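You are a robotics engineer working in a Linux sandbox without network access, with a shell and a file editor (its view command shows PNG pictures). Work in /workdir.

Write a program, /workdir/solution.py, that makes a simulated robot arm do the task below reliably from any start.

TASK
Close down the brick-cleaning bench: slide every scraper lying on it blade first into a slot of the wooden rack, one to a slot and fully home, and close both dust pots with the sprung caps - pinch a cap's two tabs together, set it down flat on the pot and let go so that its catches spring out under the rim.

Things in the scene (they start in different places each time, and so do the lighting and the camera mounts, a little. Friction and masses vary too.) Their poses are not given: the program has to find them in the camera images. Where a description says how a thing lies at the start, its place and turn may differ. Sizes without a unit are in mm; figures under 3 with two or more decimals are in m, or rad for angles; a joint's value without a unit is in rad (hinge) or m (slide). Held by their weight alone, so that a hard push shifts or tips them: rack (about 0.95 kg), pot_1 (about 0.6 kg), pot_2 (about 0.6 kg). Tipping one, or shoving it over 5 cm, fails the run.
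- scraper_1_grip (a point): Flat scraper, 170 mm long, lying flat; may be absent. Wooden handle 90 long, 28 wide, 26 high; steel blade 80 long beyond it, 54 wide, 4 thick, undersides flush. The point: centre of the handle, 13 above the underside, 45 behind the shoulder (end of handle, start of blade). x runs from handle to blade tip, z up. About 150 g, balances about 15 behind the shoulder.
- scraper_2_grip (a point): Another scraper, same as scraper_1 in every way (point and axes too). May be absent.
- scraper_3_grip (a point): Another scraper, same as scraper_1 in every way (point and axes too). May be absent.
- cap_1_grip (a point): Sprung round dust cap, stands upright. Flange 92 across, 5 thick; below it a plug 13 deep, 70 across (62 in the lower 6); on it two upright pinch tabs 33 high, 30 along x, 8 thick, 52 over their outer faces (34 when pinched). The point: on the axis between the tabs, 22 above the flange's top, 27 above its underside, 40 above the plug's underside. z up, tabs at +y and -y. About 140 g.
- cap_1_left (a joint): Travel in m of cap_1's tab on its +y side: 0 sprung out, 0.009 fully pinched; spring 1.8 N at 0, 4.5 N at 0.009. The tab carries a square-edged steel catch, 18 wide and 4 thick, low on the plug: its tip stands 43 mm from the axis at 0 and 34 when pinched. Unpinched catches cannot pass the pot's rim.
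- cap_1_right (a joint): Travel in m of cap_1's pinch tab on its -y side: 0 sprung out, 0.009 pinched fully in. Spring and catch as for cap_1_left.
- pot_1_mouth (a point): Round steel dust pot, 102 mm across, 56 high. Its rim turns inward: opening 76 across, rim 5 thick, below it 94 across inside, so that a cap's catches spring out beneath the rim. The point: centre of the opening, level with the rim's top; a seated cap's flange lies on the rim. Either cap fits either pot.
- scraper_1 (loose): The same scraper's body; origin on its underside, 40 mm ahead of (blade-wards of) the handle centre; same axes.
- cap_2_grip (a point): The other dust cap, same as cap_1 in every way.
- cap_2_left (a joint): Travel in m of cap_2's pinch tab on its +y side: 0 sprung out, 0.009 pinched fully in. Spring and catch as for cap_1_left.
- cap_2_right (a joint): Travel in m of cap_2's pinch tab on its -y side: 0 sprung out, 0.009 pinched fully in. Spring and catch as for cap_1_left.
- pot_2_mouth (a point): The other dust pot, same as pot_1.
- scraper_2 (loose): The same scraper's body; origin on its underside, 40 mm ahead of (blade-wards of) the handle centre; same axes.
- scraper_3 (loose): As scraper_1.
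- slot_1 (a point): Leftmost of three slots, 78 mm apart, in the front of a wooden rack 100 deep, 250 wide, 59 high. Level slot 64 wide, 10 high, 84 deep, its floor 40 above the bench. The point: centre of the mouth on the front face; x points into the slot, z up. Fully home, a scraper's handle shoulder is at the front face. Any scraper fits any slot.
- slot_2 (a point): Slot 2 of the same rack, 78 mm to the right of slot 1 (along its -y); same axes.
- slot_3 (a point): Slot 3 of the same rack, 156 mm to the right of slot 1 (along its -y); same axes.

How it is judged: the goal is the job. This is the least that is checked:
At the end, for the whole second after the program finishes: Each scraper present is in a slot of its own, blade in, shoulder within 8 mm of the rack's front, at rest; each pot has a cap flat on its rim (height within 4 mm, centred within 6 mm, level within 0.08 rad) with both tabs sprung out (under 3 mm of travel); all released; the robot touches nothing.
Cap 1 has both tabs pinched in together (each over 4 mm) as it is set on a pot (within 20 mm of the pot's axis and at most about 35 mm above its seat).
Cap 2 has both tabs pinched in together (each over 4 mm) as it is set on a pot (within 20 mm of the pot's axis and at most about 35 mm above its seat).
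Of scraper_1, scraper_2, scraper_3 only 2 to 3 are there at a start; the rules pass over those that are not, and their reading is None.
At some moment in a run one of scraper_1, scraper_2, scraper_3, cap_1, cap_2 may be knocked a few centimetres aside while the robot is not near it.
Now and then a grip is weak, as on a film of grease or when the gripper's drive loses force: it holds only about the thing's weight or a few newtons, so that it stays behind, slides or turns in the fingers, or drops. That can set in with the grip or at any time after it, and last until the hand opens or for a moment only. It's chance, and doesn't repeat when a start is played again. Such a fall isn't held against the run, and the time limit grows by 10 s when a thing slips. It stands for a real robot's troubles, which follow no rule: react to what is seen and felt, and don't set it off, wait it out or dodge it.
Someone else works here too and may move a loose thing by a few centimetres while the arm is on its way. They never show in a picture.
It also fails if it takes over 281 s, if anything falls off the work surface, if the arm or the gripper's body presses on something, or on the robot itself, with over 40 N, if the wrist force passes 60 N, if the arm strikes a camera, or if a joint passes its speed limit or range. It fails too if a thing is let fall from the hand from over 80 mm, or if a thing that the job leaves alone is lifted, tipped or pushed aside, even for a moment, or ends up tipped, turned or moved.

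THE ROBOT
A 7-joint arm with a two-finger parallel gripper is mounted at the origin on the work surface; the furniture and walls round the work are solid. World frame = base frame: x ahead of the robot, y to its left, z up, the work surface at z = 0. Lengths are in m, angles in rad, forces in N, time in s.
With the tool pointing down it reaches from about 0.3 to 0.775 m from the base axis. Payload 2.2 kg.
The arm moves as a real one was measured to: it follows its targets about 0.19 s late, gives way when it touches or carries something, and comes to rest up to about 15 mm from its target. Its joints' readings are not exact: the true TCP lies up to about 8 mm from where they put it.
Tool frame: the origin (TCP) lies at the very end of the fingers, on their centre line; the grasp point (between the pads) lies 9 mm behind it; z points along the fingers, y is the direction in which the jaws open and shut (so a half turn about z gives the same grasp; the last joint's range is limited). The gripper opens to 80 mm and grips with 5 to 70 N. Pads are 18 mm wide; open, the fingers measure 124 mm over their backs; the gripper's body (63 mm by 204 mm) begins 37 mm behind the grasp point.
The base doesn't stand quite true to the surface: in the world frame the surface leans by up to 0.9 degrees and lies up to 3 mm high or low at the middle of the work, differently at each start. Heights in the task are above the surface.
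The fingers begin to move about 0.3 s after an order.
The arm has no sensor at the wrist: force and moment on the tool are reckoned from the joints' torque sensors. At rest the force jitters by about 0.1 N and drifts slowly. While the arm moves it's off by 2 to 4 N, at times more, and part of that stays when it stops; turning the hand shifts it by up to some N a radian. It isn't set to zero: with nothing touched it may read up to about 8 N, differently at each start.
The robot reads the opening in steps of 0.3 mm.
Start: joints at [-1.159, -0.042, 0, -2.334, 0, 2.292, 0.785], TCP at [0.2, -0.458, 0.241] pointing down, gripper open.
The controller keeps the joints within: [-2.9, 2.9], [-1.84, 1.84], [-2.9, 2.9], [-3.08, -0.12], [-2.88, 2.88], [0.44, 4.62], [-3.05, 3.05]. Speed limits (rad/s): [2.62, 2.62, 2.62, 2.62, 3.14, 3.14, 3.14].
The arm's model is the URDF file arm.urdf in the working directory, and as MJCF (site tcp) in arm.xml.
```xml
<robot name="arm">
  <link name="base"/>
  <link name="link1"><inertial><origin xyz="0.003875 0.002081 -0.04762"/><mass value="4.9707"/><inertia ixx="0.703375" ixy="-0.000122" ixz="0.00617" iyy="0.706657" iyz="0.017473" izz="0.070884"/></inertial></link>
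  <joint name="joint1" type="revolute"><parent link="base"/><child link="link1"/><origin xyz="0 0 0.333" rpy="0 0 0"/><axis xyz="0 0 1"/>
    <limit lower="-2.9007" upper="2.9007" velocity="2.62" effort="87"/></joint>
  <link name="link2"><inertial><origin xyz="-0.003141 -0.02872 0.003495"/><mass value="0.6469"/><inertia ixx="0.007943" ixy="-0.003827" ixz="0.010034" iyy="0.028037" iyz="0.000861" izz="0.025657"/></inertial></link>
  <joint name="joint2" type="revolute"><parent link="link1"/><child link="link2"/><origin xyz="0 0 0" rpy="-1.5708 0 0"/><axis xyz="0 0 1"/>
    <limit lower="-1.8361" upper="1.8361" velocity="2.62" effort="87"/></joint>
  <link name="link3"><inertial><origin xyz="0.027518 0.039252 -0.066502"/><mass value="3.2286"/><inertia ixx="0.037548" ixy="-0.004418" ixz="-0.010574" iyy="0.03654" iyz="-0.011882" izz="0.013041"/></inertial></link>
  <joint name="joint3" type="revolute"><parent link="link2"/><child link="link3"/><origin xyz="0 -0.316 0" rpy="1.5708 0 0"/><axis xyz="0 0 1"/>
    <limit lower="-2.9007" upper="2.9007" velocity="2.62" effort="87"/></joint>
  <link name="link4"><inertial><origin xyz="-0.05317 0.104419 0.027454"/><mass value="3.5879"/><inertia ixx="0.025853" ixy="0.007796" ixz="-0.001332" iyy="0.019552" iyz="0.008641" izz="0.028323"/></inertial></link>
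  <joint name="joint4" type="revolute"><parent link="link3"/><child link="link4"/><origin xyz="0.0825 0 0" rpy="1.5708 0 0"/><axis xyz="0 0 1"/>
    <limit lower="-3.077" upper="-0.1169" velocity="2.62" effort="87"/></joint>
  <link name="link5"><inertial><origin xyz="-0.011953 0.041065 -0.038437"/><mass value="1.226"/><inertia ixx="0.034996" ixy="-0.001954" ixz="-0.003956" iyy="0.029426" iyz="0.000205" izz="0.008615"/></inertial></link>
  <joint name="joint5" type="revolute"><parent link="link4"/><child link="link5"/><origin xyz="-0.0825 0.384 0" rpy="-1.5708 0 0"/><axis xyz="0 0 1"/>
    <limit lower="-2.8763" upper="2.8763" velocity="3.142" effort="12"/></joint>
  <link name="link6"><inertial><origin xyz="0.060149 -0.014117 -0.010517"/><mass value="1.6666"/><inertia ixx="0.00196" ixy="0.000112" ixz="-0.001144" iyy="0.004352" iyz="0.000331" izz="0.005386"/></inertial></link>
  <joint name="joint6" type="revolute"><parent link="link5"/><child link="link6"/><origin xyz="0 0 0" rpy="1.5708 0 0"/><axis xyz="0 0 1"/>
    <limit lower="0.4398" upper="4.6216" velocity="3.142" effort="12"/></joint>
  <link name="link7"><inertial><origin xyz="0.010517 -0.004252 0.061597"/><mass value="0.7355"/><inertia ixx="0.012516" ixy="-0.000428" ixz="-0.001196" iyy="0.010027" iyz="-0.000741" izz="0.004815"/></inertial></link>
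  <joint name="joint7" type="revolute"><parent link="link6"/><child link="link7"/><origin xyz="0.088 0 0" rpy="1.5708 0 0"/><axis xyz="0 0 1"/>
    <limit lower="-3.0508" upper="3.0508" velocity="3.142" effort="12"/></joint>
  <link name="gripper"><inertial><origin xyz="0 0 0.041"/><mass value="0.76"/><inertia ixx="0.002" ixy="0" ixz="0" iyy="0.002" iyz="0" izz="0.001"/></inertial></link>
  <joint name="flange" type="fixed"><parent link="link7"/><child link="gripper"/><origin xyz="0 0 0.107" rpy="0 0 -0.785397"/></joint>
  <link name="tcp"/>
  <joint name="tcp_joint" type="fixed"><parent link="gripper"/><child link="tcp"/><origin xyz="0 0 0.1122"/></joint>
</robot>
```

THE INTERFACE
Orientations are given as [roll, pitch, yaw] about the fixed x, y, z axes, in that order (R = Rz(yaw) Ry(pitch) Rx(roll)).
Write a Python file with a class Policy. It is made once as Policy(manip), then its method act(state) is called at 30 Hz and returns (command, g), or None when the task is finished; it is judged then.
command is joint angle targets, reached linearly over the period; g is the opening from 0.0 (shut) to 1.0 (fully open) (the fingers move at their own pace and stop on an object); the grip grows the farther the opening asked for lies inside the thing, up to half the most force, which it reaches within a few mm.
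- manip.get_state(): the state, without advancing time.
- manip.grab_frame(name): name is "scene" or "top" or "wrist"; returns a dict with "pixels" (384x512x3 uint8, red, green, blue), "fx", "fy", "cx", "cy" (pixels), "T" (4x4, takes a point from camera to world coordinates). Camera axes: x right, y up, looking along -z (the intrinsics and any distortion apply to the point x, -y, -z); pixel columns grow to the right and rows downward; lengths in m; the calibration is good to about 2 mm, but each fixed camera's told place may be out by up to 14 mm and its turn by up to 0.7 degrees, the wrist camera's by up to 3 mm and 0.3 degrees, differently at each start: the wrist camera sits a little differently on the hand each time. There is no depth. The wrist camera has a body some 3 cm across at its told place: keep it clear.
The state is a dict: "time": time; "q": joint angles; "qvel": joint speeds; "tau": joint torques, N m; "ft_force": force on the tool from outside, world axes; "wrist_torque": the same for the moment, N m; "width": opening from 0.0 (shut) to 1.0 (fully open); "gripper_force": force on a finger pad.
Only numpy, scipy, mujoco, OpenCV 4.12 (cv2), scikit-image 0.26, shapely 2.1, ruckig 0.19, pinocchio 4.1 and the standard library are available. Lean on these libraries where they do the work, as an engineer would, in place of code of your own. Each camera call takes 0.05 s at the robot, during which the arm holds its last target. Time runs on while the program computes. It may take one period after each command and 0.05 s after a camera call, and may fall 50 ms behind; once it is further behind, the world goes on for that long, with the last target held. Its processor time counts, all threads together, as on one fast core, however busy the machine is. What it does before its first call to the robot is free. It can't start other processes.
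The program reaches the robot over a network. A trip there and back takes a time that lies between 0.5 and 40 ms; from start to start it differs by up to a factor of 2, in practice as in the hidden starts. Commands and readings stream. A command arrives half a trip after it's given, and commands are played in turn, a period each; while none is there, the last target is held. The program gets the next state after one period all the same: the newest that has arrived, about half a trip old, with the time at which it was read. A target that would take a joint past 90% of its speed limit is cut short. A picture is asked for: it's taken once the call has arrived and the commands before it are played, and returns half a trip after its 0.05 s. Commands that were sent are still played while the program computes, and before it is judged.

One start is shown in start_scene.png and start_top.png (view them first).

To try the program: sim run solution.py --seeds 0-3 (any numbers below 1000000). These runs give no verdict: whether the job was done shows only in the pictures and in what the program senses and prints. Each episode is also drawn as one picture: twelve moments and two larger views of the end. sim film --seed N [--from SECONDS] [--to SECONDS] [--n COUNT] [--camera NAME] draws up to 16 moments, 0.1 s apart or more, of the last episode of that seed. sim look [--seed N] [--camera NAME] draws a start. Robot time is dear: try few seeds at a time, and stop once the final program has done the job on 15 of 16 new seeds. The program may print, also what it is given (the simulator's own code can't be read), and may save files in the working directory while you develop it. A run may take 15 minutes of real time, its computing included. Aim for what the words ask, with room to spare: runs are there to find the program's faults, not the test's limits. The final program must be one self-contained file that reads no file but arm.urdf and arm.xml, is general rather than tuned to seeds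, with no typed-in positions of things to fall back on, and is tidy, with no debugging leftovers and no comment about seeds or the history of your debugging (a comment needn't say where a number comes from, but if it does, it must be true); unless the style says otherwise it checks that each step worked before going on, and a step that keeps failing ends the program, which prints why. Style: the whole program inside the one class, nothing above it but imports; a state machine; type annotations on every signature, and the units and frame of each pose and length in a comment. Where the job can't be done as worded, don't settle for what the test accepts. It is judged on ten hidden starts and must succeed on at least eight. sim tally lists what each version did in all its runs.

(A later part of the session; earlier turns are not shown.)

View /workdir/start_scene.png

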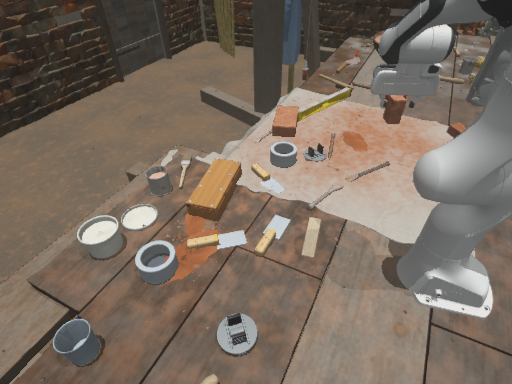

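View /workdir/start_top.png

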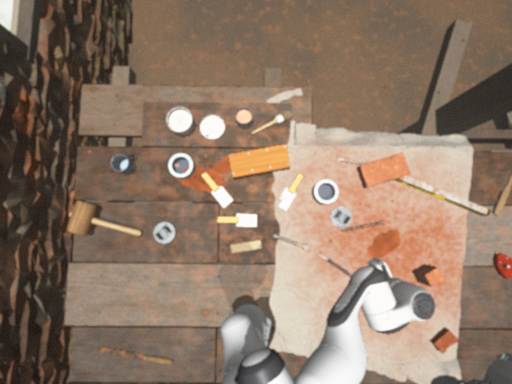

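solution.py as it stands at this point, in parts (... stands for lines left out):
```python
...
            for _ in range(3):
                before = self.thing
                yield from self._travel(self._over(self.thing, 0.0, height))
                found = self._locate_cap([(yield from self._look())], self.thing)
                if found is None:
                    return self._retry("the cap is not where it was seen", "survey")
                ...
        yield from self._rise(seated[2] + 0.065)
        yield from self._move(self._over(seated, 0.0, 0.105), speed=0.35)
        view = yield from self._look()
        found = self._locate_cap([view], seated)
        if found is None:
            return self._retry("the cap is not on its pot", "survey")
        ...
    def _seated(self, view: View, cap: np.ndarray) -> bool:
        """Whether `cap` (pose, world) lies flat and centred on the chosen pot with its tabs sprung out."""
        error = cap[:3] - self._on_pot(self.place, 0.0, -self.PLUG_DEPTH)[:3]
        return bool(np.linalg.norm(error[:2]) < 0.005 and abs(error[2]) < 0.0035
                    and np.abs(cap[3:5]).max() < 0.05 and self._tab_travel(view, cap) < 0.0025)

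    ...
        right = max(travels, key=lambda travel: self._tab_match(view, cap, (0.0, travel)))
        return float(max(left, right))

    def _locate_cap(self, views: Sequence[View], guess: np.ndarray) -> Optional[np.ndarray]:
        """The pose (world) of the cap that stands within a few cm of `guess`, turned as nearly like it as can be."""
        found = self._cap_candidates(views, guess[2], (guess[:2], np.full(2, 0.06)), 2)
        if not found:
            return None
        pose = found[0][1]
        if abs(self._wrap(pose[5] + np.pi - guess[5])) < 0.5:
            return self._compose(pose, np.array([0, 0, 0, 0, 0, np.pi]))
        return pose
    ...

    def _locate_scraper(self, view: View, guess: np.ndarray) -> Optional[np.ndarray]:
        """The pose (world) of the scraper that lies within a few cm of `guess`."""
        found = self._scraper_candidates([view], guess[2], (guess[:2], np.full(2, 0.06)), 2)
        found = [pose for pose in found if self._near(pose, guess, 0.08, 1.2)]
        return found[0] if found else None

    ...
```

```bash
cd /workdir; python - <<'EOF'
exec(open('dev/ed.py').read())
rep('''(guess[:2], np.full(2, 0.06)), 2)
        found = [pose for pose in found if self._near(pose, guess, 0.08, 1.2)]
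        return found[0] if found else None''','''(guess[:2], np.full(2, 0.09)), 2)
        found = [pose for pose in found if self._near(pose, found[0], 0.1, np.pi) == (pose is found[0])]
        return min(found, key=lambda pose: np.linalg.norm(pose[:2] - guess[:2]), default=None)''')
rep('''        found = [pose for pose in found if self._near(pose, found[0], 0.1, np.pi) == (pose is found[0])]
        return min(found, key=lambda pose: np.linalg.norm(pose[:2] - guess[:2]), default=None)''','''        return next((pose for pose in found if self._near(pose, guess, 0.11, 1.4)), None)''')
rep('''    def _locate_cap(self, views: Sequence[View], guess''','''    def _locate_cap(self, view: View, guess''')
rep('''        found = self._cap_candidates(views, guess[2], (guess[:2], np.full(2, 0.06)), 2)
        if not found:
            return None
        pose = found[0][1]
''','''        found = [pose for _, pose in self._cap_candidates([view], guess[2], (guess[:2], np.full(2, 0.09)), 2)
                 if all(np.linalg.norm(pose[:2] - self.pots[pot][:2]) > 0.06 for pot in self.closed)]
        if not found:
            return None
        pose = found[0]
''')
rep("self._locate_cap([(yield from self._look())], self.thing)","self._locate_cap((yield from self._look()), self.thing)")
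rep("self._locate_cap([view], seated)","self._locate_cap(view, seated)")
rep("abs(error[2]) < 0.0035","abs(error[2]) < 0.004")
EOF
sed -i 's/s._tab_travel(v\[0\],r)/s._tab_travel(v,r)/' dev/wrap.txt; awk 'length>120{print FILENAME":"FNR": "length}' solution.py; cat solution.py | sed -n 1,480p
```

```bash
cd /workdir; sed -n '730,1100p' solution.py
```

```text
solution.py:344: 129
solution.py:1071: 122
solution.py:1094: 121
solution.py:1205: 121
"""Close down the brick-cleaning bench: rack the scrapers, then cap the dust pots."""
from collections import Counter, deque
from itertools import combinations, permutations
from types import SimpleNamespace
from typing import Any, Callable, Generator, Optional, Sequence

import cv2
import mujoco
import numpy as np
import pinocchio
import ruckig
import shapely
from scipy.optimize import least_squares


class Policy:
    """A state machine guided by the wrist camera.

    Each state is a generator that yields once per control period and returns the next state's name.

    Units: lengths in m, angles in rad, forces in N, torques in N m, times in s, picture places in px.
    A pose is [x, y, z, roll, pitch, yaw], in the world frame unless a comment names another.
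    Frames:
      hand     origin at the TCP, x towards the wrist camera, y along the jaws, z up the fingers
      scraper  origin on the underside at the shoulder, x towards the blade's tip, z up
      cap      origin at the centre of the plug's underside, tabs at +y and -y, z up
      pot      origin at the centre of the mouth, z up
      rack     origin on the bench below the middle of the front face, x into the slots, z up
    """

    Steps = Generator[None, None, Any]  # yields once per control period
    View = SimpleNamespace              # a wrist picture with its colour maps, made by _prepare
    Mask = Callable[[np.ndarray, np.ndarray], np.ndarray]  # over a thing's own x and y, m
    Layer = tuple[str, float, Mask, float]  # see _search

    PERIOD = 1 / 30  # s
    MAX_TRIES = 6    # failures of one step on one thing before the program gives up

    # The things: lengths in m, each in the thing's own frame.
    BLADE_LENGTH, BLADE_HALF_WIDTH, BLADE_THICKNESS = 0.080, 0.027, 0.004
    HANDLE_LENGTH, HANDLE_HALF_WIDTH, HANDLE_HEIGHT = 0.090, 0.014, 0.026
    FLANGE_RADIUS, PLUG_DEPTH, FLANGE_TOP, TAB_TOP = 0.046, 0.013, 0.018, 0.051
    TAB_HALF_LENGTH, TAB_THICKNESS, TAB_OUTER = 0.015, 0.008, 0.026
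    POT_RADIUS, MOUTH_RADIUS, POT_HEIGHT = 0.051, 0.038, 0.056
    RACK_DEPTH, RACK_HALF_WIDTH, RACK_HEIGHT = 0.100, 0.125, 0.059
    SLOT_Y = (0.078, 0.0, -0.078)
    SLIDE_HEIGHT = 0.043  # of the blade's underside when it is midway between a slot's floor and roof
    SCREWS = np.array([[x, y, 0.060] for x in (0.0147, 0.088) for y in np.linspace(-0.1175, 0.1175, 4)])

    # The gripper: lengths in m, hand frame.
    FULL_OPENING = 0.080
    OPENING = {"scraper": 0.054, "racked": 0.046, "cap": 0.070}  # enough to clear each, and its neighbours
    BODY_HEIGHT, BODY_HALF_X, BODY_HALF_Y = 0.046, 0.0315, 0.102
    OVERREACH = 0.0025  # how much farther from the base than aimed the hand sets a cap down
    WRIST_LIMIT = 2.95  # rad, the most that joint 7 is turned

    # The arm's own impedance control and friction, fitted to its response.
    JOINT_STIFFNESS = np.array([40.0, 30.0, 50.0, 25.0, 35.0, 25.0, 10.0])  # N m/rad
    JOINT_DAMPING = np.array([5.7, 6.3, 5.0, 6.0, 3.5, 2.4, 1.3])           # N m s/rad
    JOINT_FRICTION = np.array([0.85, 1.03, 0.7, 0.71, 0.7, 0.73, 0.3])      # N m
    TOOL_STIFFNESS = np.repeat([400.0, 15.0], 3)                            # N/m, N m/rad
    TOOL_DAMPING = np.repeat([37.0, 2.0], 3)                                # N s/m, N m s/rad
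    JOINT_LOW = np.array([-2.85, -1.8, -2.85, -3.03, -2.83, 0.5, -3.02])    # rad
    JOINT_HIGH = np.array([2.85, 1.8, 2.85, -0.17, 2.83, 4.55, 3.02])       # rad

    # Hand poses (world) from which the wrist camera covers the bench in front of the robot.
    SURVEY_POSES = [np.array([0.47, y, 0.40, 0.0, -0.32, 0.0]) for y in (-0.27, -0.09, 0.09, 0.27)]
    SURVEY_AREA = (np.array([0.57, 0.0]), np.array([0.30, 0.57]))  # centre and half size, m, world xy
    CELL = 0.003  # m, grid of the coarse search

    def __init__(self, manip: Any) -> None:
        cv2.setNumThreads(1)
        self.manip = manip
        self.model = mujoco.MjModel.from_xml_path("arm.xml")
        self.data = mujoco.MjData(self.model)
        self._build_outlines()

        self.states: dict[str, Callable[[], Policy.Steps]] = {
            "start": self._start, "survey": self._survey, "choose": self._choose,
            "pick_scraper": self._pick_scraper, "insert": self._insert, "check_rack": self._check_rack,
            "push_home": self._push_home, "pick_cap": self._pick_cap, "seat_cap": self._seat_cap,
            "check_pot": self._check_pot, "put_down": self._put_down,
        }
        self.machine = self._run()
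        self.failures: Counter = Counter()

        self.sensed: dict = {}                   # the newest robot state
        self.forces: deque = deque(maxlen=16)    # recent tool forces, N, world
        self.plan: deque = deque(maxlen=4)       # recent joint references, rad; the oldest is due now
        self.goal = np.zeros(6)                  # hand pose (world) of the newest joint reference
        self.opening = self.FULL_OPENING         # m, asked of the gripper
        self.trim = np.zeros(7)                  # N m, integral action of the outer loop
        self.nudge = np.zeros(7)                 # extra push on stuck joints, as a share of their friction
        self.mount = np.eye(4)                   # camera -> hand, m

        self.rack: Optional[np.ndarray] = None   # pose (world)
        self.pots: list[np.ndarray] = []         # poses (world)
        self.scrapers: list[np.ndarray] = []     # poses (world) of those on the bench
        self.caps: list[np.ndarray] = []         # poses (world) of those not seated
        self.filled: set[int] = set()            # slots that hold a scraper
        self.entered: set[int] = set()           # slots into which a blade has been pushed
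        self.scraper_count = 2                   # the most scrapers seen at once, and at least two
        self.closed: set[int] = set()            # pots that have their cap
        self.doubted: list[int] = []             # closed pots that need a closer look
        self.surveys = 0                         # how many have been made
        self.surveyed = False                    # nothing has been handled since the last survey
        self.stale = False                       # the rack or a pot has moved since the last survey

        self.kind = "scraper"                    # what is being handled: "scraper" or "cap"
        self.place = 0                           # the slot or pot it is meant for
        self.misses = 0                          # tries in a row in which it missed that slot or pot
        self.thing = np.zeros(6)                 # its pose (world) when last seen at rest
        self.spots: dict[str, np.ndarray] = {}   # by kind, the pose (world) at which one last lay flat on the bench
        self.held: Optional[np.ndarray] = None   # its pose in the hand frame, while it is held

    def act(self, state: dict) -> Optional[tuple[np.ndarray, float]]:
        """Advance the state machine by one period; return joint targets (rad) and the opening (0 to 1)."""
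        self.sensed = state
        self.forces.append(np.array(state["ft_force"]))
        if self.plan:
            self.plan.append(self.plan[-1])
        else:
            self.plan.extend([np.array(state["q"])] * self.plan.maxlen)
            self.goal = self._hand()
        try:
            next(self.machine)
        except StopIteration:
            return None
        return self._servo(), self.opening / self.FULL_OPENING

    # ------------------------------------------------------------------ state machine

    def _run(self) -> Steps:
        """Run one state after another until the job is done or a step keeps failing."""
        name = "start"
        while name in self.states:
            name = yield from self.states[name]()
        if name == "done":
            print(f"Done: {len(self.filled)} scrapers racked and {len(self.closed)} pots closed.")
        elif self.held is not None:
            yield from self._put_down()

    def _retry(self, reason: str, then: str) -> str:
        """Count a failed step; name the state that recovers from it, or stop if it keeps failing."""
        key = (reason, self.kind, self.place)
        self.failures[key] += 1
        if self.failures[key] >= self.MAX_TRIES:
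            print(f"Giving up at {self.sensed['time']:.0f} s: {reason} ({self.MAX_TRIES} times).")
            return "failed"
        print(f"Recovering at {self.sensed['time']:.0f} s: {reason}.")
        return then

    def _start(self) -> Steps:
        """Read where the camera sits on the hand."""
        yield from self._wait(0.2)
        self.mount = np.linalg.inv(self._matrix(self._hand())) @ self.manip.grab_frame("wrist")["T"]
        return "survey"

    def _survey(self) -> Steps:
        """Look the bench over and list what is still to be put away."""
        self.opening = self.FULL_OPENING
        yield from self._rise(0.16)
        views = []
        shift = (0.0, 0.02, -0.05)[self.surveys % 3]  # m, world x: another survey sees other shadows
        self.surveys += 1
        for pose in self.SURVEY_POSES[::1 if self.goal[1] < 0 else -1]:
            yield from self._move(self._compose(np.array([shift, 0, 0, 0, 0, 0]), pose), speed=0.45)
            views.append((yield from self._look()))
        problem = self._read_bench(views)
        if problem:
            return self._retry(problem, "survey")
        self.surveyed, self.stale = True, False
        return "check_rack" if self.filled else "choose"

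    def _choose(self) -> Steps:
        """Take the next thing in turn: scrapers first, as closed pots stand in the gripper's way."""
        yield
        if self.doubted:
            self.kind, self.place = "cap", self.doubted.pop()
            return "check_pot"
        if not self.scrapers and not self.caps:
            if not self.surveyed:
                return "survey"
            if len(self.filled) < self.scraper_count:
                return self._retry("a scraper was not found", "survey")
            return "done" if len(self.closed) == len(self.pots) else self._retry("a cap was not found", "survey")
        self.surveyed = False
        index, slot, blocked = self._plan_scrapers() if self.scrapers else (0, 0, True)
        if blocked and self.caps:
            self.kind = "cap"
            index, self.place = self._plan_caps()
            self.thing = self.caps.pop(index)
        else:
            self.kind, self.place = "scraper", slot
            self.thing = self.scrapers.pop(index)
        return "pick_" + self.kind

    def _pick_scraper(self) -> Steps:
        """Grip the scraper's handle with the camera on the blade's side, and lift it."""
        self.opening = self.OPENING["scraper"]
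        for height in (0.13, 0.07):  # m, TCP above the scraper's underside
            for _ in range(3):
                before = self.thing
                yield from self._travel(self._over(self.thing, -0.03, height))
                found = self._locate_scraper((yield from self._look()), self.thing)
                if found is None:
                    return self._retry("the scraper is not where it was seen", "survey")
                self.thing = found
                if self._near(found, before, 0.015, 0.15):
                    break
        grip, height = self._best_grip(self.thing, self._obstacles(self.filled))
        grasp = self._grasp_pose(-grip, height)
        yield from self._move(self._raised(grasp, 0.03))
        if (yield from self._feel(grasp, 0.035, 4.0)):
            yield from self._move(self._raised(self.goal, 0.001))
            if self.goal[2] > grasp[2] - height + self.HANDLE_HEIGHT - 0.002:
                yield from self._rise(self.goal[2] + 0.06)
                return self._retry("the hand met something above the scraper", "pick_scraper")
        if not (yield from self._grip_and_lift(0.080)):
            return self._retry("the scraper was not gripped", "put_down")
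        if abs(self.held[4]) > 0.08 or abs(self.held[5]) > 0.06 or not 0.014 < self.held[0] < 0.037:
            return self._retry("the scraper sits askew in the fingers", "put_down")
        return "insert"

    def _insert(self) -> Steps:
        """Slide the held scraper into its slot, aiming a little higher or lower after each miss."""
        start = -self.BLADE_LENGTH - 0.014  # m, rack x of the shoulder with the tip clear of the front
        offset = (0.0, 0.0, 0.002, -0.002)[self.misses % 4]  # m, rack z
        # Seen from here, two screw heads show beside the blade.
        look = self._holding(self._compose(self._in_slot(min(self.place, 1), -0.046, 0.068),
                                           np.array([0.0, 0.01, 0.0, 0.0, 0.0, 0.0])))
        yield from self._rise(look[2] - 0.03)
        yield from self._move(look, speed=0.3)
        view = yield from self._look()
        problem = self._check_hold(view)
        if problem:
            return self._retry(problem, "put_down")
        rack = self._fit_rack(view, self.rack, tilt=0.001, needed=1)
        if rack is None:
            self.stale = True
            return self._retry("the rack is not where it was seen", "put_down")
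        self.rack = rack

        yield from self._move(self._holding(self._in_slot(self.place, start, 0.035)))
        yield from self._move(self._holding(self._in_slot(self.place, start, offset)), speed=0.1)
        problem = self._check_hold((yield from self._look()))
        if problem:
            return self._retry(problem, "put_down")
        yield from self._move(self._holding(self._in_slot(self.place, start, offset)), speed=0.08)
        yield from self._settle()

        # The rack slides too easily for force alone to tell; stop where the camera first sees its top.
        self.entered.add(self.place)
        inside = self._holding(self._in_slot(self.place, self.held[0] - 0.082, offset))
        stopped = yield from self._feel(inside, 0.02, 2.2)
        if stopped or not self._blade_covered((yield from self._look())):
            self.misses += 1
            yield from self._move(self._holding(self._in_slot(self.place, start, offset)), speed=0.06)
            if not stopped:  # the tip has pushed the rack along
                self.rack = self._compose(self.rack, np.array([0.015, 0, 0, 0, 0, 0]))
            return self._retry("the blade does not enter the slot", "insert")
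        self.misses = 0
        self.filled.add(self.place)
        yield from self._slide_home(-0.002, offset)
        return "check_rack"

    def _check_rack(self) -> Steps:
        """See from above whether the scraper in each filled slot is fully home."""
        yield from self._rise(min(self.goal[2] + 0.04, 0.13))
        self.opening = self.FULL_OPENING
        yield from self._move(self._compose(np.r_[self.rack[:3], 0, 0, self.rack[5]],
                                            np.array([-0.03, 0.02, 0.225, 0, 0, 0])), speed=0.35)
        view = yield from self._look()
        rack = self._fit_rack(view, self.rack, tilt=0.01, needed=3)
        if rack is None:
            return self._retry("the rack is not where it was seen", "survey")
        self.rack = rack
        for slot in sorted(self.filled):
            self.kind, self.place = "scraper", slot
            found = self._locate_racked(view, slot)
            if found is None:
                self.filled.discard(slot)
                return self._retry("the scraper is not in its slot", "survey")
            if self._relative(self.rack, found)[0] < -0.004:
                self.thing = found
                return self._retry("the scraper is not fully home", "push_home")
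        return "choose"

    def _push_home(self) -> Steps:
        """Grip a scraper that hangs part way out of its slot, level it and slide it home."""
        self.opening = self.OPENING["racked"]
        grasp = self._grasp_pose(-0.024, 0.012)
        yield from self._travel(self._raised(grasp, 0.045))
        yield from self._feel(grasp, 0.035, 4.0)
        if (yield from self._grip()):
            out = self._relative(self.rack, self.thing)[0]
            yield from self._move(self._holding(self._in_slot(self.place, out, -0.001)), speed=0.04)
            yield from self._slide_home(0.0, -0.001)
        else:
            yield from self._release(self.OPENING["racked"])
        return "check_rack"

    def _pick_cap(self) -> Steps:
        """Pinch the cap's tabs together and lift it."""
        self.opening = self.OPENING["cap"]
        for height in (0.14, 0.085):  # m, TCP above the plug's underside
            for _ in range(3):
                before = self.thing
                yield from self._travel(self._over(self.thing, 0.0, height))
                found = self._locate_cap((yield from self._look()), self.thing)
                if found is None:
                    return self._retry("the cap is not where it was seen", "survey")
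                self.thing = found
                if self._near(found, before, 0.015, 0.2):
                    break
        grasp = self._grasp_pose(0.0, 0.029)
        yield from self._move(self._raised(grasp, 0.032))
        if (yield from self._feel(grasp, 0.035, 4.0)) and self.goal[2] > grasp[2] + 0.006:
            yield from self._rise(self.goal[2] + 0.06)
            return self._retry("the hand met something above the cap", "pick_cap")
        if not (yield from self._grip_and_lift(0.045)):
            return self._retry("the cap was not pinched", "put_down")
        if np.abs(self.thing[3:5]).max() > 0.06:
            return self._retry("the cap was lying askew", "put_down")
        return "seat_cap"

    def _seat_cap(self) -> Steps:
        """Centre the pinched cap over its pot, set it down on the rim and let the catches spring out."""
        look = self._holding(self._on_pot(self.place, 0.048, 0.018))  # the mouth shows ahead of the cap
        yield from self._rise(self._clear_height(look) - self.held[2])
        yield from self._move(np.r_[look[:2], max(look[2], self.goal[2]), look[3:]], speed=0.3)
        yield from self._move(look)
        view = yield from self._look()
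        problem = self._check_hold(view)
        if problem:
            return self._retry(problem, "put_down")
        pot = self._locate_pot(view, self.pots[self.place])
        if pot is None:
            self.stale = True
            return self._retry("the pot is not where it was seen", "put_down")
        self.pots[self.place] = pot

        aside = ((0, 0), (0, 0), (0.002, 0), (-0.002, 0), (0, 0.002), (0, -0.002))[self.misses % 6]  # m, cap frame
        seat = self._holding(self._compose(self._on_pot(self.place, self.OVERREACH, -self.PLUG_DEPTH), np.r_[aside, 0, 0, 0, 0]))
        yield from self._move(self._raised(seat, self.PLUG_DEPTH + 0.008), speed=0.1)
        yield from self._settle()
        stopped = yield from self._feel(self._raised(seat, -0.005), 0.018, 4.0)
        if stopped and self.goal[2] > seat[2] + 0.0035 and self._gripping():
            self.misses += 1
            return self._retry("the cap does not sink onto the rim", "seat_cap")
        self.misses = 0
        yield from self._release(self.OPENING["cap"])
        return "check_pot"

    def _check_pot(self) -> Steps:
        """See from above whether the cap lies flat and centred on the pot with its tabs sprung out."""
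        seated = self._on_pot(self.place, 0.0, -self.PLUG_DEPTH)
        self.closed.discard(self.place)
        yield from self._rise(seated[2] + 0.065)
        yield from self._move(self._over(seated, 0.0, 0.105), speed=0.35)
        view = yield from self._look()
        found = self._locate_cap(view, seated)
        if found is None:
            return self._retry("the cap is not on its pot", "survey")
        self.thing = found
        rim = self._fit(view, self.rim_outline, self.pots[self.place], (0.005, 0.005, 0.001, 1e-4, 1e-4, 1e-4), 0.004)
        if self._support(view, self.rim_outline, rim) > 0.8:
            self.pots[self.place] = rim
        if not self._seated(view, found):
            return self._retry("the cap is not seated", "pick_cap")
        self.closed.add(self.place)
        return "choose"

    def _put_down(self) -> Steps:
        """Set a badly held thing down where it came from, to be gripped afresh."""
        if self.held is None or self._width() < 0.015:  # there is nothing to set down
            yield from self._release(self.OPENING[self.kind])
            return "pick_" + self.kind if self._near(self.goal, self.thing, 0.07, 0.5) else "survey"
        spot = self.spots[self.kind]
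        skew = self.held[5]  # rad
        yaw = self._yaw_within_reach(np.r_[spot[:5], spot[5] - skew], margin=0.1 + abs(skew)) + skew
        rest = np.r_[spot[:2], self._bench_height(spot), 0.0, 0.0, yaw]
        target = self._holding(rest)
        target[3:5] = 0.0
        if np.linalg.norm(target[:2] - self.goal[:2]) > 0.02:
            yield from self._rise(max(self._clear_height(target), 0.085) - self.held[2])
        yield from self._move(np.r_[target[:2], self.goal[2], target[3:]], speed=0.2)
        yield from self._feel(self._raised(target, -0.006), 0.045, 3.5)
        yield from self._release(self.OPENING[self.kind])
        self.thing = rest
        return "survey" if self.stale else "pick_" + self.kind

    # ------------------------------------------------------------------ gripping

    def _width(self) -> float:
        """The gripper's opening, m."""
        return self.sensed["width"] * self.FULL_OPENING

    def _gripping(self) -> bool:
        """Whether the fingers press on a handle, or hold both tabs pinched."""
        return 0.022 < self._width() < 0.037 and self.sensed["gripper_force"] > 10.0

    def _grasp_pose(self, x: float, z: float) -> np.ndarray:
        """The hand pose (world) with the TCP at `x`, `z` (m) in the frame of self.thing; level unless that leans."""
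        pose = self._compose(self.thing, np.array([x, 0.0, z, 0.0, 0.0, 0.0]))
        pose[3:5] = np.where(np.abs(pose[3:5]) > 0.06, np.clip(pose[3:5], -0.45, 0.45), 0.0)
        return pose

    def _grip(self) -> Steps:
        """Shut the fingers on self.thing; return whether they hold it."""
        yield from self._settle(0.001)
        self.opening = 0.0
        yield from self._wait(1.0)
        self.held = self._relative(self._hand(), self.thing)
        self.held[[1, 3]] = 0.0
        return self._gripping()

    def _grip_and_lift(self, height: float) -> Steps:
        """Grip self.thing and lift its underside to `height` (m, world z); return whether it came along."""
        flat = self.thing[2] < self._bench_height(self.thing) + 0.012 and np.abs(self.thing[3:5]).max() < 0.06
        if flat or self.kind not in self.spots:
            self.spots[self.kind] = self.thing
        if not (yield from self._grip()):
            self.held = None
            return False
        yield from self._move(self._raised(self.goal, 0.02), speed=0.1)
        if self._check_hold((yield from self._look()), slack=2.5):
            return False
        yield from self._rise(height - self.held[2])
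        return True

    def _check_hold(self, view: View, slack: float = 1.0) -> str:
        """Measure self.held anew and mask the thing in `view`; say what is wrong with the grip, if anything."""
        if not self._gripping():
            return "the grip has failed"
        found = self._locate_held(view)
        if found is None:
            return "the thing has slipped in the fingers"
        change, self.held = np.abs(found - self.held), found
        if change[:3].max() > 0.002 * slack or change[4] > 0.04 * slack:
            return "the thing has slipped in the fingers"
        outline = self.blade_outline if self.kind == "scraper" else self.flange_outline
        pose = self._compose(view.hand, found)
        self._hide(view, self._transform(pose, outline[:, [0, 1, 5]]), 7)
        return ""

    def _blade_covered(self, view: View) -> bool:
        """Whether `view` shows the rack's wooden top, not steel, where the blade passes its front edge."""
        strip = np.mgrid[0.0025:0.0085:4j, -0.015:0.015:7j, 0:0:1j].reshape(3, -1).T  # m, rack frame
        strip += [0.0, self.SLOT_Y[self.place], self.RACK_HEIGHT]
        pixels = self._project(view, self._transform(self.rack, strip))
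        pixels[:, 1] = np.clip(pixels[:, 1], 0.0, 12.0)
        return bool(self._sample(view.saturation, pixels[None]).mean() > 0.3)

    def _slide_home(self, x: float, offset: float) -> Steps:
        """Slide the held scraper in to rack `x`, `offset` above mid-slot (m), and let go."""
        yield from self._feel(self._holding(self._in_slot(self.place, x, offset)), 0.035, 3.0)
        yield from self._release(self.OPENING["racked"])

    def _release(self, opening: float) -> Steps:
        """Open the fingers to `opening` (m)."""
        self.opening = opening
        yield from self._wait(0.9)
        self.held = None

    def _holding(self, pose: np.ndarray) -> np.ndarray:
        """The hand pose (world) that puts the held thing at `pose` (world)."""
        return self._vector(self._matrix(pose) @ np.linalg.inv(self._matrix(self.held)))

    def _in_slot(self, slot: int, x: float, z: float) -> np.ndarray:
        """Scraper pose (world) in line with a slot: shoulder at rack `x`, `z` above the sliding height (m)."""
        return self._compose(self.rack, np.array([x, self.SLOT_Y[slot], self.SLIDE_HEIGHT + z, 0, 0, 0]))

    def _on_pot(self, pot: int, back: float, z: float) -> np.ndarray:
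        """Level cap pose (world) `z` above a pot's mouth and `back` towards the robot (m)."""
        mouth = self.pots[pot]
        return self._over(np.r_[mouth[:5], np.arctan2(mouth[1], mouth[0])], -back, z)

    def _seated(self, view: View, cap: np.ndarray) -> bool:
        """Whether `cap` (pose, world) lies flat and centred on the chosen pot with its tabs sprung out."""
```

```text
                return
            yield

    def _look(self) -> Steps:
        """Come to rest and return a wrist view."""
        yield from self._wait(0.15)
        yield from self._settle(0.004)
        view = self._prepare(self.manip.grab_frame("wrist"), self._width())
        yield
        return view

    # ------------------------------------------------------------------ pictures

    def _prepare(self, frame: dict, width: float) -> View:
        """Colour maps (0 to 1) of a wrist frame, with the gripper at opening `width` (m) masked out."""
        def ramp(values: np.ndarray, low: float, high: float) -> np.ndarray:
            return np.clip((values - low) / (high - low), 0.0, 1.0)

        rgb = cv2.GaussianBlur(frame["pixels"].astype(np.float32) / 255, (0, 0), 0.6)
        hue, saturation, value = cv2.split(cv2.cvtColor(rgb, cv2.COLOR_RGB2HSV))
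        warmth = (rgb[..., 0] - rgb[..., 2]) / (rgb.sum(axis=2) + 0.06)
        yellow = (ramp(hue + 36 * saturation, 43, 48) * ramp(hue, 24, 28) * (hue < 70) * ramp(saturation, 0.04, 0.1)
                  * (1 - 0.6 * ramp(hue + 100 * saturation, 90, 96)))  # the last factor tones down the orange rack
        slope = np.sqrt((cv2.Sobel(rgb, -1, 1, 0) ** 2 + cv2.Sobel(rgb, -1, 0, 1) ** 2).sum(axis=2))
        span = int(0.035 * frame["fx"] / max(frame["T"][2][3] - 0.04, 0.05)) | 1  # px, wider than a cap's tab
        surround = cv2.morphologyEx(value, cv2.MORPH_CLOSE, np.ones((span, span), np.uint8))
        view = SimpleNamespace(
            rgb=rgb, camera=np.array(frame["T"]), hand=self._vector(frame["T"] @ np.linalg.inv(self.mount)),
            focal=np.array([frame["fx"], frame["fy"]]), centre=np.array([frame["cx"], frame["cy"]]),
            clear=np.ones(value.shape, np.float32), saturation=saturation,
            maps={"steel": ramp(warmth, 0.026, 0.009), "light": value, "yellow": yellow, "edge": ramp(slope, 0.1, 0.4),
                  "dark": ramp(value / (surround + 0.01), 0.65, 0.3)})
        boxes = [((-0.009, 0.009), (side * width / 2, side * (width / 2 + 0.013)), (0.0, 0.02)) for side in (-1, 1)]
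        boxes += [((-0.01, 0.01), (side * width / 2, side * (width / 2 + 0.028)), (0.02, 0.046)) for side in (-1, 1)]
        boxes += [((0.0, 0.018), (-self.BODY_HALF_Y, self.BODY_HALF_Y), (self.BODY_HEIGHT, 0.05))]
        for box in boxes:  # m, hand frame
            self._hide(view, self._transform(view.hand, np.stack(np.meshgrid(*box), -1).reshape(-1, 3)), 10)
        return view

    @staticmethod
    def _project(view: View, points: np.ndarray) -> np.ndarray:
        """Pixel columns and rows of `points` (n x 3, m, world)."""
        local = (points - view.camera[:3, 3]) @ view.camera[:3, :3]
        return view.centre + view.focal * local[:, :2] * [1.0, -1.0] / np.maximum(-local[:, 2:], 0.005)

    @staticmethod
    def _sample(image: np.ndarray, pixels: np.ndarray) -> np.ndarray:
        """`image` at `pixels` (rows x columns x 2), zero outside the picture."""
        return cv2.remap(image, pixels.astype(np.float32), None, cv2.INTER_LINEAR)

    def _hide(self, view: View, points: np.ndarray, margin: int) -> None:
        """Mark the hull of `points` (n x 3, m, world), grown by `margin` (px), as hidden in `view`."""
        hull = cv2.convexHull(self._project(view, points).round().astype(np.int32))
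        cv2.fillConvexPoly(view.clear, hull, 0.0)
        cv2.polylines(view.clear, [hull], True, 0.0, 2 * margin)

    def _best_view(self, views: Sequence[View], pose: np.ndarray) -> View:
        """The view that shows the most of the surroundings of `pose` (world), and that most squarely."""
        around = pose[:3] + np.mgrid[-0.08:0.08:9j, -0.08:0.08:9j, 0:0:1j].reshape(3, -1).T
        return max(views, key=lambda view: self._sample(view.clear, self._project(view, around)[None]).mean()
                   - 0.3 * np.linalg.norm(view.camera[:2, 3] - pose[:2]))

    @staticmethod
    def _band(x0: float, x1: float, y0: float, y1: float) -> Mask:
        """The mask from `x0` to `x1` and, on both sides, from `y0` to `y1` (m, the thing's own frame)."""
        return lambda x, y: (x0 < x) & (x < x1) & (y0 <= np.abs(y)) & (np.abs(y) < y1)

    @staticmethod
    def _ring(inner: float, outer: float) -> Mask:
        """The mask between two radii (m) about the thing's own origin."""
        return lambda x, y: (inner <= np.hypot(x, y)) & (np.hypot(x, y) < outer)

    def _search(self, views: Sequence[View], layers: Sequence[Layer], yaws: Sequence[float],
                area: tuple[np.ndarray, np.ndarray], size: float, count: int) -> list[tuple[float, np.ndarray]]:
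        """Find a pattern by correlation in plan view: the `count` best (score, [x, y, yaw]), m, world.

        A layer is (colour map, world z, mask over the thing's own x and y, weight of the map's mean under
        that mask). `area` is the centre and half size searched (m, world xy), `size` the pattern's radius (m).
        """
        centre, half = area
        radius, cells = int(size / self.CELL), (half / self.CELL).astype(int)
        x, y = np.meshgrid(*(centre[i] + self.CELL * np.arange(-cells[i] - radius, cells[i] + radius + 1)
                             for i in (0, 1)), indexing="ij")
        plans = {}
        for name, z in {layer[:2] for layer in layers}:
            points = np.c_[x.ravel(), y.ravel(), np.full(x.size, z)]
            total, seen = np.zeros((2, *x.shape), np.float32)
            for view in views:
                pixels = self._project(view, points).reshape(*x.shape, 2)
                total += self._sample(view.maps[name] * view.clear, pixels)
                seen += self._sample(view.clear, pixels)
            plans[name, z] = total / np.maximum(seen, 1.0)
        dx, dy = self.CELL * np.mgrid[-radius:radius + 1, -radius:radius + 1]
        scores = np.zeros((len(yaws), *(2 * cells + 1)), np.float32)
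        for score, yaw in zip(scores, yaws):
            u, v = dx * np.cos(yaw) + dy * np.sin(yaw), dy * np.cos(yaw) - dx * np.sin(yaw)
            for key, plan in plans.items():
                masks = [(layer[2](u, v), layer[3]) for layer in layers if layer[:2] == key]
                kernel = sum(mask * weight / mask.sum() for mask, weight in masks)
                score += cv2.matchTemplate(plan, kernel.astype(np.float32), cv2.TM_CCORR)
        best, turn, found = scores.max(axis=0), scores.argmax(axis=0), []
        for _ in range(count):
            i, j = np.unravel_index(best.argmax(), best.shape)
            found.append((float(best[i, j]), np.array([x[i + radius, 0], y[0, j + radius], yaws[turn[i, j]]])))
            cv2.circle(best, (int(j), int(i)), int(0.045 / self.CELL), -9.0, -1)
        return found

    # ------------------------------------------------------------------ outline fitting

    def _build_outlines(self) -> None:
        """Outlines as rows of [x, y, normal x, normal y, bottom z, top z, edge radius, colour], m, own frame."""
        self.colours = ("steel", "yellow", "light", "dark")

        def side(a: Sequence[float], b: Sequence[float], bottom: float, top: float, radius: float,
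                 colour: str) -> np.ndarray:
            length = np.linalg.norm(np.subtract(b, a))
            points = np.linspace(a, b, int(length / 0.002) + 2)[1:-1]
            rest = [(b[1] - a[1]) / length, (a[0] - b[0]) / length, bottom, top, radius, self.colours.index(colour)]
            return np.c_[points, np.tile(rest, (len(points), 1))]

        def circle(radius: float, outward: int, bottom: float, top: float, colour: str) -> np.ndarray:
            angles = np.linspace(0, 2 * np.pi, 90, endpoint=False)
            radial = np.c_[np.cos(angles), np.sin(angles)]
            rest = [bottom, top, 0.0, self.colours.index(colour)]
            return np.c_[radius * radial, outward * radial, np.tile(rest, (len(angles), 1))]

        tip, b, tail, h = self.BLADE_LENGTH, self.BLADE_HALF_WIDTH, -self.HANDLE_LENGTH, self.HANDLE_HALF_WIDTH
        heel = -0.006  # the blade's rear edge shows on both sides of the handle
        corners = [(heel, -0.018), (heel, -b), (tip, -b), (tip, b), (heel, b), (heel, 0.018)]
        self.blade_outline = np.vstack([side(start, end, 0.0, self.BLADE_THICKNESS, 0.0, "steel")
                                        for start, end in zip(corners, corners[1:])])
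        sides = [((-0.014, h), (tail + 0.005, h)), ((tail, 0.011), (tail, -0.011)), ((tail + 0.005, -h), (-0.014, -h))]
        self.handle_outline = np.vstack([side(start, end, 0.0, self.HANDLE_HEIGHT, 0.005, "yellow")
                                         for start, end in sides])
        self.scraper_outline = np.vstack([self.blade_outline, self.handle_outline])
        self.flange_outline = circle(self.FLANGE_RADIUS, 1, self.PLUG_DEPTH, self.FLANGE_TOP, "steel")
        x, outer, inner = self.TAB_HALF_LENGTH, self.TAB_OUTER, self.TAB_OUTER - self.TAB_THICKNESS
        sides = np.array([((x, outer), (-x, outer)), ((-x, inner), (x, inner)),
                          ((x, inner), (x, outer)), ((-x, outer), (-x, inner))])
        tabs = [side(start, end, self.FLANGE_TOP, self.TAB_TOP, 0.001, "dark") for start, end in [*sides, *-sides]]
        self.tabs_outline = np.vstack(tabs)
        self.cap_outline = np.vstack([self.flange_outline, self.tabs_outline])
        self.mouth_outline = circle(self.MOUTH_RADIUS, -1, 0.0, 0.0, "light")
        self.rim_outline = circle(self.POT_RADIUS, 1, 0.0, 0.0, "steel")
        self.pot_outline = np.vstack([self.rim_outline, self.mouth_outline])

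    def _silhouette(self, view: View, outline: np.ndarray, pose: np.ndarray) -> tuple[np.ndarray, np.ndarray]:
        """Points (m) and outward directions, in the thing's frame, of `outline` as `view` sees it at `pose`."""
        eye = (np.linalg.inv(self._matrix(pose)) @ view.camera)[:3, 3]
        flat, (bottom, top, radius) = outline[:, 2:4], outline[:, 4:7].T
        facing = ((eye[:2] - outline[:, :2]) * flat).sum(axis=1) > 0
        axis = np.c_[outline[:, :2] - flat * radius[:, None], np.where(facing, bottom + radius, top - radius)]
        outward = np.cross(np.c_[-flat[:, 1], flat[:, 0], np.zeros(len(flat))], eye - axis)
        outward /= np.linalg.norm(outward, axis=1, keepdims=True)
        return axis + outward * radius[:, None], outward

    def _edges(self, view: View, outline: np.ndarray, pose: np.ndarray, reach: float) -> SimpleNamespace:
        """Look up to `reach` (m) to either side of `outline` at `pose` (world) for its edge in the picture."""
        points, outward = self._silhouette(view, outline, pose)
        pixels = self._project(view, self._transform(pose, points))
        along = np.c_[-outline[:, 3], outline[:, 2], np.zeros(len(outline))]
        tangent = self._project(view, self._transform(pose, points + 1e-4 * along)) - pixels
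        normal = tangent[:, ::-1] * [-1.0, 1.0] / np.linalg.norm(tangent, axis=1, keepdims=True)
        scale = ((self._project(view, self._transform(pose, points + 1e-4 * outward)) - pixels)
                 * normal).sum(axis=1) / 1e-4  # px/m
        half = int(2 * max(reach * np.median(scale), 3.0))
        steps = 0.5 * np.arange(-half - 5, half + 6)  # px
        lines = pixels[:, None] + steps[:, None] * normal[:, None]
        rgb = self._sample(view.rgb, lines)
        contrast = np.linalg.norm(rgb[:, 2:] - rgb[:, :-2], axis=2)[:, 4:-4]
        colour = np.stack([self._sample(view.maps[name], lines) for name in self.colours])
        colour = colour[outline[:, 7].astype(int), np.arange(len(outline))]
        drop = np.clip(colour[:, :-10] - colour[:, 10:], 0.0, 1.0)
        offsets = steps[5:-5]
        strength = np.sqrt(contrast) * (0.25 + drop) * (1 - 0.4 * (offsets / offsets[-1]) ** 2)
        strength[:, 1:-1] *= contrast[:, 1:-1] >= np.maximum(contrast[:, :-2], contrast[:, 2:])
        peak = strength[:, 1:-1].argmax(axis=1) + 1
        weights = contrast ** 2 * (np.abs(offsets - offsets[peak, None]) <= 1.0)
        shift = (weights * offsets).sum(axis=1) / (weights.sum(axis=1) + 1e-9)
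        visible = self._sample(view.clear, lines[:, half:half + 11]).min(axis=1) > 0.99
        return SimpleNamespace(points=points, normal=normal, pixels=pixels + shift[:, None] * normal, shift=shift,
                               scale=scale, visible=visible,
                               found=visible & (strength[np.arange(len(peak)), peak] > 0.06))

    def _support(self, view: View, outline: np.ndarray, pose: np.ndarray) -> float:
        """The share of the visible part of `outline` at `pose` (world) that has an edge in the picture."""
        edges = self._edges(view, outline, pose, 0.002)
        on_edge = edges.found & (np.abs(edges.shift) < np.maximum(1.4, 0.0008 * edges.scale))
        return float(on_edge.sum() / max(edges.visible.sum(), 0.25 * len(outline)))

    def _best_supported(self, view: View, outline: np.ndarray,
                        poses: Sequence[np.ndarray]) -> tuple[float, np.ndarray]:
        """(Support, pose) of whichever of `poses` (world) puts `outline` best on the picture's edges."""
        return max(((self._support(view, outline, pose), pose) for pose in poses), key=lambda item: item[0])

    def _fit_resting(self, view: View, outline: np.ndarray, guess: np.ndarray,
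                     perches: Sequence[tuple[float, float, float]]) -> tuple[float, np.ndarray]:
        """(Support, pose in world) of a thing that lies flat near `guess` or, if that fits badly, on something.

        `perches` are the other ways to try: (height above the guess in m, roll, pitch in rad).
        """
        flat = self._fit(view, outline, guess, (0.01, 0.01, 0.004, 0.003, 0.005, 0.1), 0.008)
        support = self._support(view, outline, flat)
        if support > 0.8 or not perches:
            return support, flat
        sight = (view.camera[:3, 3] - guess[:3]) / (view.camera[2, 3] - guess[2])
        fits = [self._fit(view, outline, np.r_[guess[:3] + height * sight, roll, pitch, guess[5]],
                          (0.01, 0.01, 0.015, 0.1, 0.15, 0.1), 0.012) for height, roll, pitch in perches]
        perched = self._best_supported(view, outline, fits)
        differs = perched[1][2] - guess[2] > 0.008 or np.abs(perched[1][3:5]).max() > 0.1
        return perched if differs and perched[0] > support + 0.15 else (support, flat)

    def _fit(self, view: View, outline: np.ndarray, guess: np.ndarray, spread: Sequence[float],
             reach: float) -> np.ndarray:
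        """The pose (world) at which `outline` matches the picture, within about `reach` (m) of `guess`.

        `spread` is how far the guess may be out along and about each of its own axes (m, rad).
        """
        step = np.zeros(6)  # in units of `spread`
        for distance in (reach, max(reach / 2, 0.002), 0.002, 0.002):
            edges = self._edges(view, outline, self._compose(guess, step * spread), distance)
            points, pixels, normal = (part[edges.found] for part in (edges.points, edges.pixels, edges.normal))
            noise = max(0.5, 0.2 * distance * np.median(edges.scale))  # px
            weight = 20 / max(len(points), 20)  # neighbouring points share their errors

            def residuals(trial: np.ndarray) -> np.ndarray:
                seen = self._project(view, self._transform(guess, self._transform(trial * spread, points)))
                miss = ((seen - pixels) * normal).sum(axis=1) / noise
                return np.r_[np.sign(miss) * np.sqrt(weight * np.log1p(miss ** 2)), trial]

            step = least_squares(residuals, step, method="lm", ftol=1e-4, max_nfev=80).x
        return self._compose(guess, step * spread)

    # ------------------------------------------------------------------ finding the things

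    def _read_bench(self, views: Sequence[View]) -> str:
        """Find the rack, pots, caps and scrapers in the survey's views; say what is amiss, if anything."""
        rack = self._find_rack(views)
        if rack is None:
            return "the rack was not found"
        self.rack = rack
        seen = set()
        for slot in self.entered:
            racked = self._locate_racked(self._best_view(views, self._in_slot(slot, -0.04, 0.0)), slot)
            if racked is not None:
                seen.add(slot)
                self._erase(views, racked, self.handle_outline)
        self.filled |= seen
        covered = self._find_pots(views)
        if len(self.pots) < 2:
            return "a pot was not found"
        self._find_caps(views, covered)
        self._find_scrapers(views)
        self.scraper_count = max(self.scraper_count, len(self.scrapers) + len(seen))
        return ""

    def _erase(self, views: Sequence[View], pose: np.ndarray, outline: np.ndarray) -> None:
        """Take a thing found at `pose` (world) out of the colour maps, so that it is not found again."""
        points = self._transform(pose, np.vstack([outline[:, [0, 1, 4]], outline[:, [0, 1, 5]]]))
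        for view in views:
            hull = cv2.convexHull(self._project(view, points).round().astype(np.int32))
            for name in ("steel", "yellow"):
                cv2.fillConvexPoly(view.maps[name], hull, 0.0)

    def _screw_heads(self, view: View) -> np.ndarray:
        """Centres (px) of the small, round, pale spots on strongly coloured ground."""
        diameter = 0.007 * view.focal[0] / (view.camera[2, 3] - self.RACK_HEIGHT)  # px
        pale = ((view.saturation < 0.25) | (view.clear < 1)).astype(np.uint8)
        _, _, stats, centres = cv2.connectedComponentsWithStats(pale)
        sides, area = stats[:, 2:4], stats[:, 4]
        inside = (stats[:, :2] > 0).all(axis=1) & (stats[:, :2] + sides < pale.shape[::-1]).all(axis=1)
        keep = (inside & (sides.min(axis=1) > 0.45 * diameter) & (sides.max(axis=1) < 1.6 * diameter)
                & (area > 0.55 * sides.prod(axis=1)))
        angles = np.linspace(0, 2 * np.pi, 12, endpoint=False)
        ring = centres[:, None] + 0.85 * diameter * np.c_[np.cos(angles), np.sin(angles)]
        return centres[keep & (np.median(self._sample(view.saturation, ring), axis=1) > 0.33)]

    def _find_rack(self, views: Sequence[View]) -> Optional[np.ndarray]:
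        """The rack's pose (world), from the pattern of screw heads on its top; its front faces the robot."""
        for view in views:
            view.maps["screw"] = np.zeros_like(view.clear)
            for centre in self._screw_heads(view):
                cv2.circle(view.maps["screw"], centre.round().astype(int).tolist(), 5, 1.0, -1)

        def screws(u: np.ndarray, v: np.ndarray) -> np.ndarray:
            return np.any([np.hypot(u - x, v - y) < 0.005 for x, y, _ in self.SCREWS], axis=0)

        layers = [("screw", self.RACK_HEIGHT, screws, 1.0)]
        _, (x, y, yaw) = self._search(views, layers, np.arange(-1.0, 1.0, 0.04), self.SURVEY_AREA, 0.155, 1)[0]
        guess = np.array([x, y, 0.0, 0.0, 0.0, yaw])
        nearest_first = sorted(views, key=lambda view: np.linalg.norm(view.camera[:2, 3] - guess[:2]))
        fits = (self._fit_rack(view, guess, tilt=0.01, needed=5) for view in nearest_first)
        return next((pose for pose in fits if pose is not None), None)

    def _fit_rack(self, view: View, guess: np.ndarray, tilt: float, needed: int) -> Optional[np.ndarray]:
        """The rack's pose (world) near `guess` from at least `needed` screw heads; `tilt` (rad) is its play."""
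        heads = self._screw_heads(view)
        distance = view.camera[2, 3] - self.RACK_HEIGHT  # m
        gaps = np.linalg.norm(self._project(view, self._transform(guess, self.SCREWS))[:, None] - heads, axis=2)
        matched = gaps.min(axis=1, initial=np.inf) < 0.02 * view.focal[0] / distance
        if matched.sum() < needed:
            return None
        screws, heads = self.SCREWS[matched], heads[gaps[matched].argmin(axis=1)]
        spread = np.array([0.005, 0.005, 0.0015 if len(screws) < 4 else 0.005, tilt, tilt, 0.02])  # m, rad

        def residuals(step: np.ndarray) -> np.ndarray:
            seen = self._project(view, self._transform(self._compose(guess, step * spread), screws))
            return np.r_[(seen - heads).ravel() / 0.4, step]

        fit = least_squares(residuals, np.zeros(6), loss="soft_l1")
        return self._compose(guess, fit.x * spread) if np.median(np.abs(fit.fun[:-6])) < 3 else None

    def _pot_layers(self, z: float) -> list[Layer]:
        """The pattern of an open pot whose mouth is at world `z` (m): a bright steel ring."""
        rim = self._ring(0.039, 0.05)
        return [("steel", z, rim, 0.5), ("light", z, rim, 1.0), ("light", z, self._ring(0.028, 0.036), -1.0)]

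    def _find_pots(self, views: Sequence[View]) -> set[int]:
        """Find the open pots; return those not seen open, which keep their last known pose."""
        found = []
        layers = self._pot_layers(self.rack[2] + self.POT_HEIGHT)
        for _, (x, y, _) in self._search(views, layers, [0.0], self.SURVEY_AREA, 0.055, 6):
            guess = np.array([x, y, self._bench_height(np.array([x, y])) + self.POT_HEIGHT, 0.0, 0.0, 0.0])
            view = self._best_view(views, guess)
            pose = self._fit(view, self.pot_outline, guess, (0.01, 0.01, 0.003, 1e-4, 1e-4, 1e-4), 0.008)
            if min(self._support(view, self.mouth_outline, pose), self._support(view, self.pot_outline, pose)) > 0.65:
                found.append(pose)
                self._erase(views, pose, self.pot_outline - [0, 0, 0, 0, self.POT_HEIGHT, 0, 0, 0])
        if len(self.pots) < 2:
            self.pots = found[:2]
            return set()
        covered = set(range(len(self.pots)))
        for pose in found[:2]:
            index = int(np.argmin([np.linalg.norm(pot[:2] - pose[:2]) for pot in self.pots]))
            self.pots[index] = pose
            covered.discard(index)
        self.closed &= covered
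        return covered

    def _locate_pot(self, view: View, guess: np.ndarray) -> Optional[np.ndarray]:
        """The pose (world) of the open pot within about 2 cm of `guess`."""
        _, (x, y, _) = self._search([view], self._pot_layers(guess[2]), [0.0], (guess[:2], np.full(2, 0.02)), 0.055, 1)[0]
        fits = [self._fit(view, self.pot_outline, start, (0.005, 0.005, 0.005, 1e-4, 1e-4, 1e-4), 0.006)
                for start in (guess, np.r_[x, y, guess[2:]])]
        support, pose = self._best_supported(view, self.pot_outline, fits)
        return pose if support > 0.5 else None

    def _cap_candidates(self, views: Sequence[View], z: float, area: tuple[np.ndarray, np.ndarray],
                        count: int) -> list[tuple[float, np.ndarray]]:
        """(Quality, pose in world) of the caps in `area` (see _search) that stand near world `z` (m)."""
        layers = [("steel", z + self.FLANGE_TOP, self._ring(0.0, 0.044), 1.0),
                  ("steel", z + self.FLANGE_TOP, self._ring(0.049, 0.061), -0.5),
                  ("edge", z + self.FLANGE_TOP, self._ring(0.044, 0.048), 0.7),
                  ("dark", z + 0.035, self._ring(0.0, 0.028), 0.5)]
        found = []
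        perches = [(0.01, roll, pitch) for roll, pitch in ((0.25, 0), (-0.25, 0), (0, 0.25), (0, -0.25))]
        for score, (x, y, _) in self._search(views, layers, [0.0], area, 0.063, count):
            guess = np.array([x, y, z, 0.0, 0.0, 0.0])
            view = self._best_view(views, guess)
            support, pose = self._fit_resting(view, self.flange_outline, guess, perches if score > 1.0 else [])
            starts = [self._turn_to_tabs(view, pose)] if support > 0.6 else []
            for pot in self.pots:  # a pot's rim is easily taken for the flange, so there the tabs go first
                if np.linalg.norm(pot[:2] - guess[:2]) < 0.03:
                    seated = self._turn_to_tabs(view, np.r_[x, y, pot[2] - self.PLUG_DEPTH, 0.0, 0.0, 0.0])
                    starts.append(self._fit(view, self.tabs_outline, seated, (0.01, 0.01, 1e-4, 1e-4, 1e-4, 0.2), 0.006))
            for start in starts:
                pose = self._fit(view, self.cap_outline, start, (0.003, 0.003, 0.003, 0.003, 0.003, 0.15), 0.0025)
                match = self._tab_match(view, pose, (0.0, 0.0))
                quality = (self._support(view, self.flange_outline, pose)
                           + 2 * self._support(view, self.tabs_outline, pose) + match)
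                if quality > 2.0 and match > 0.35:
```

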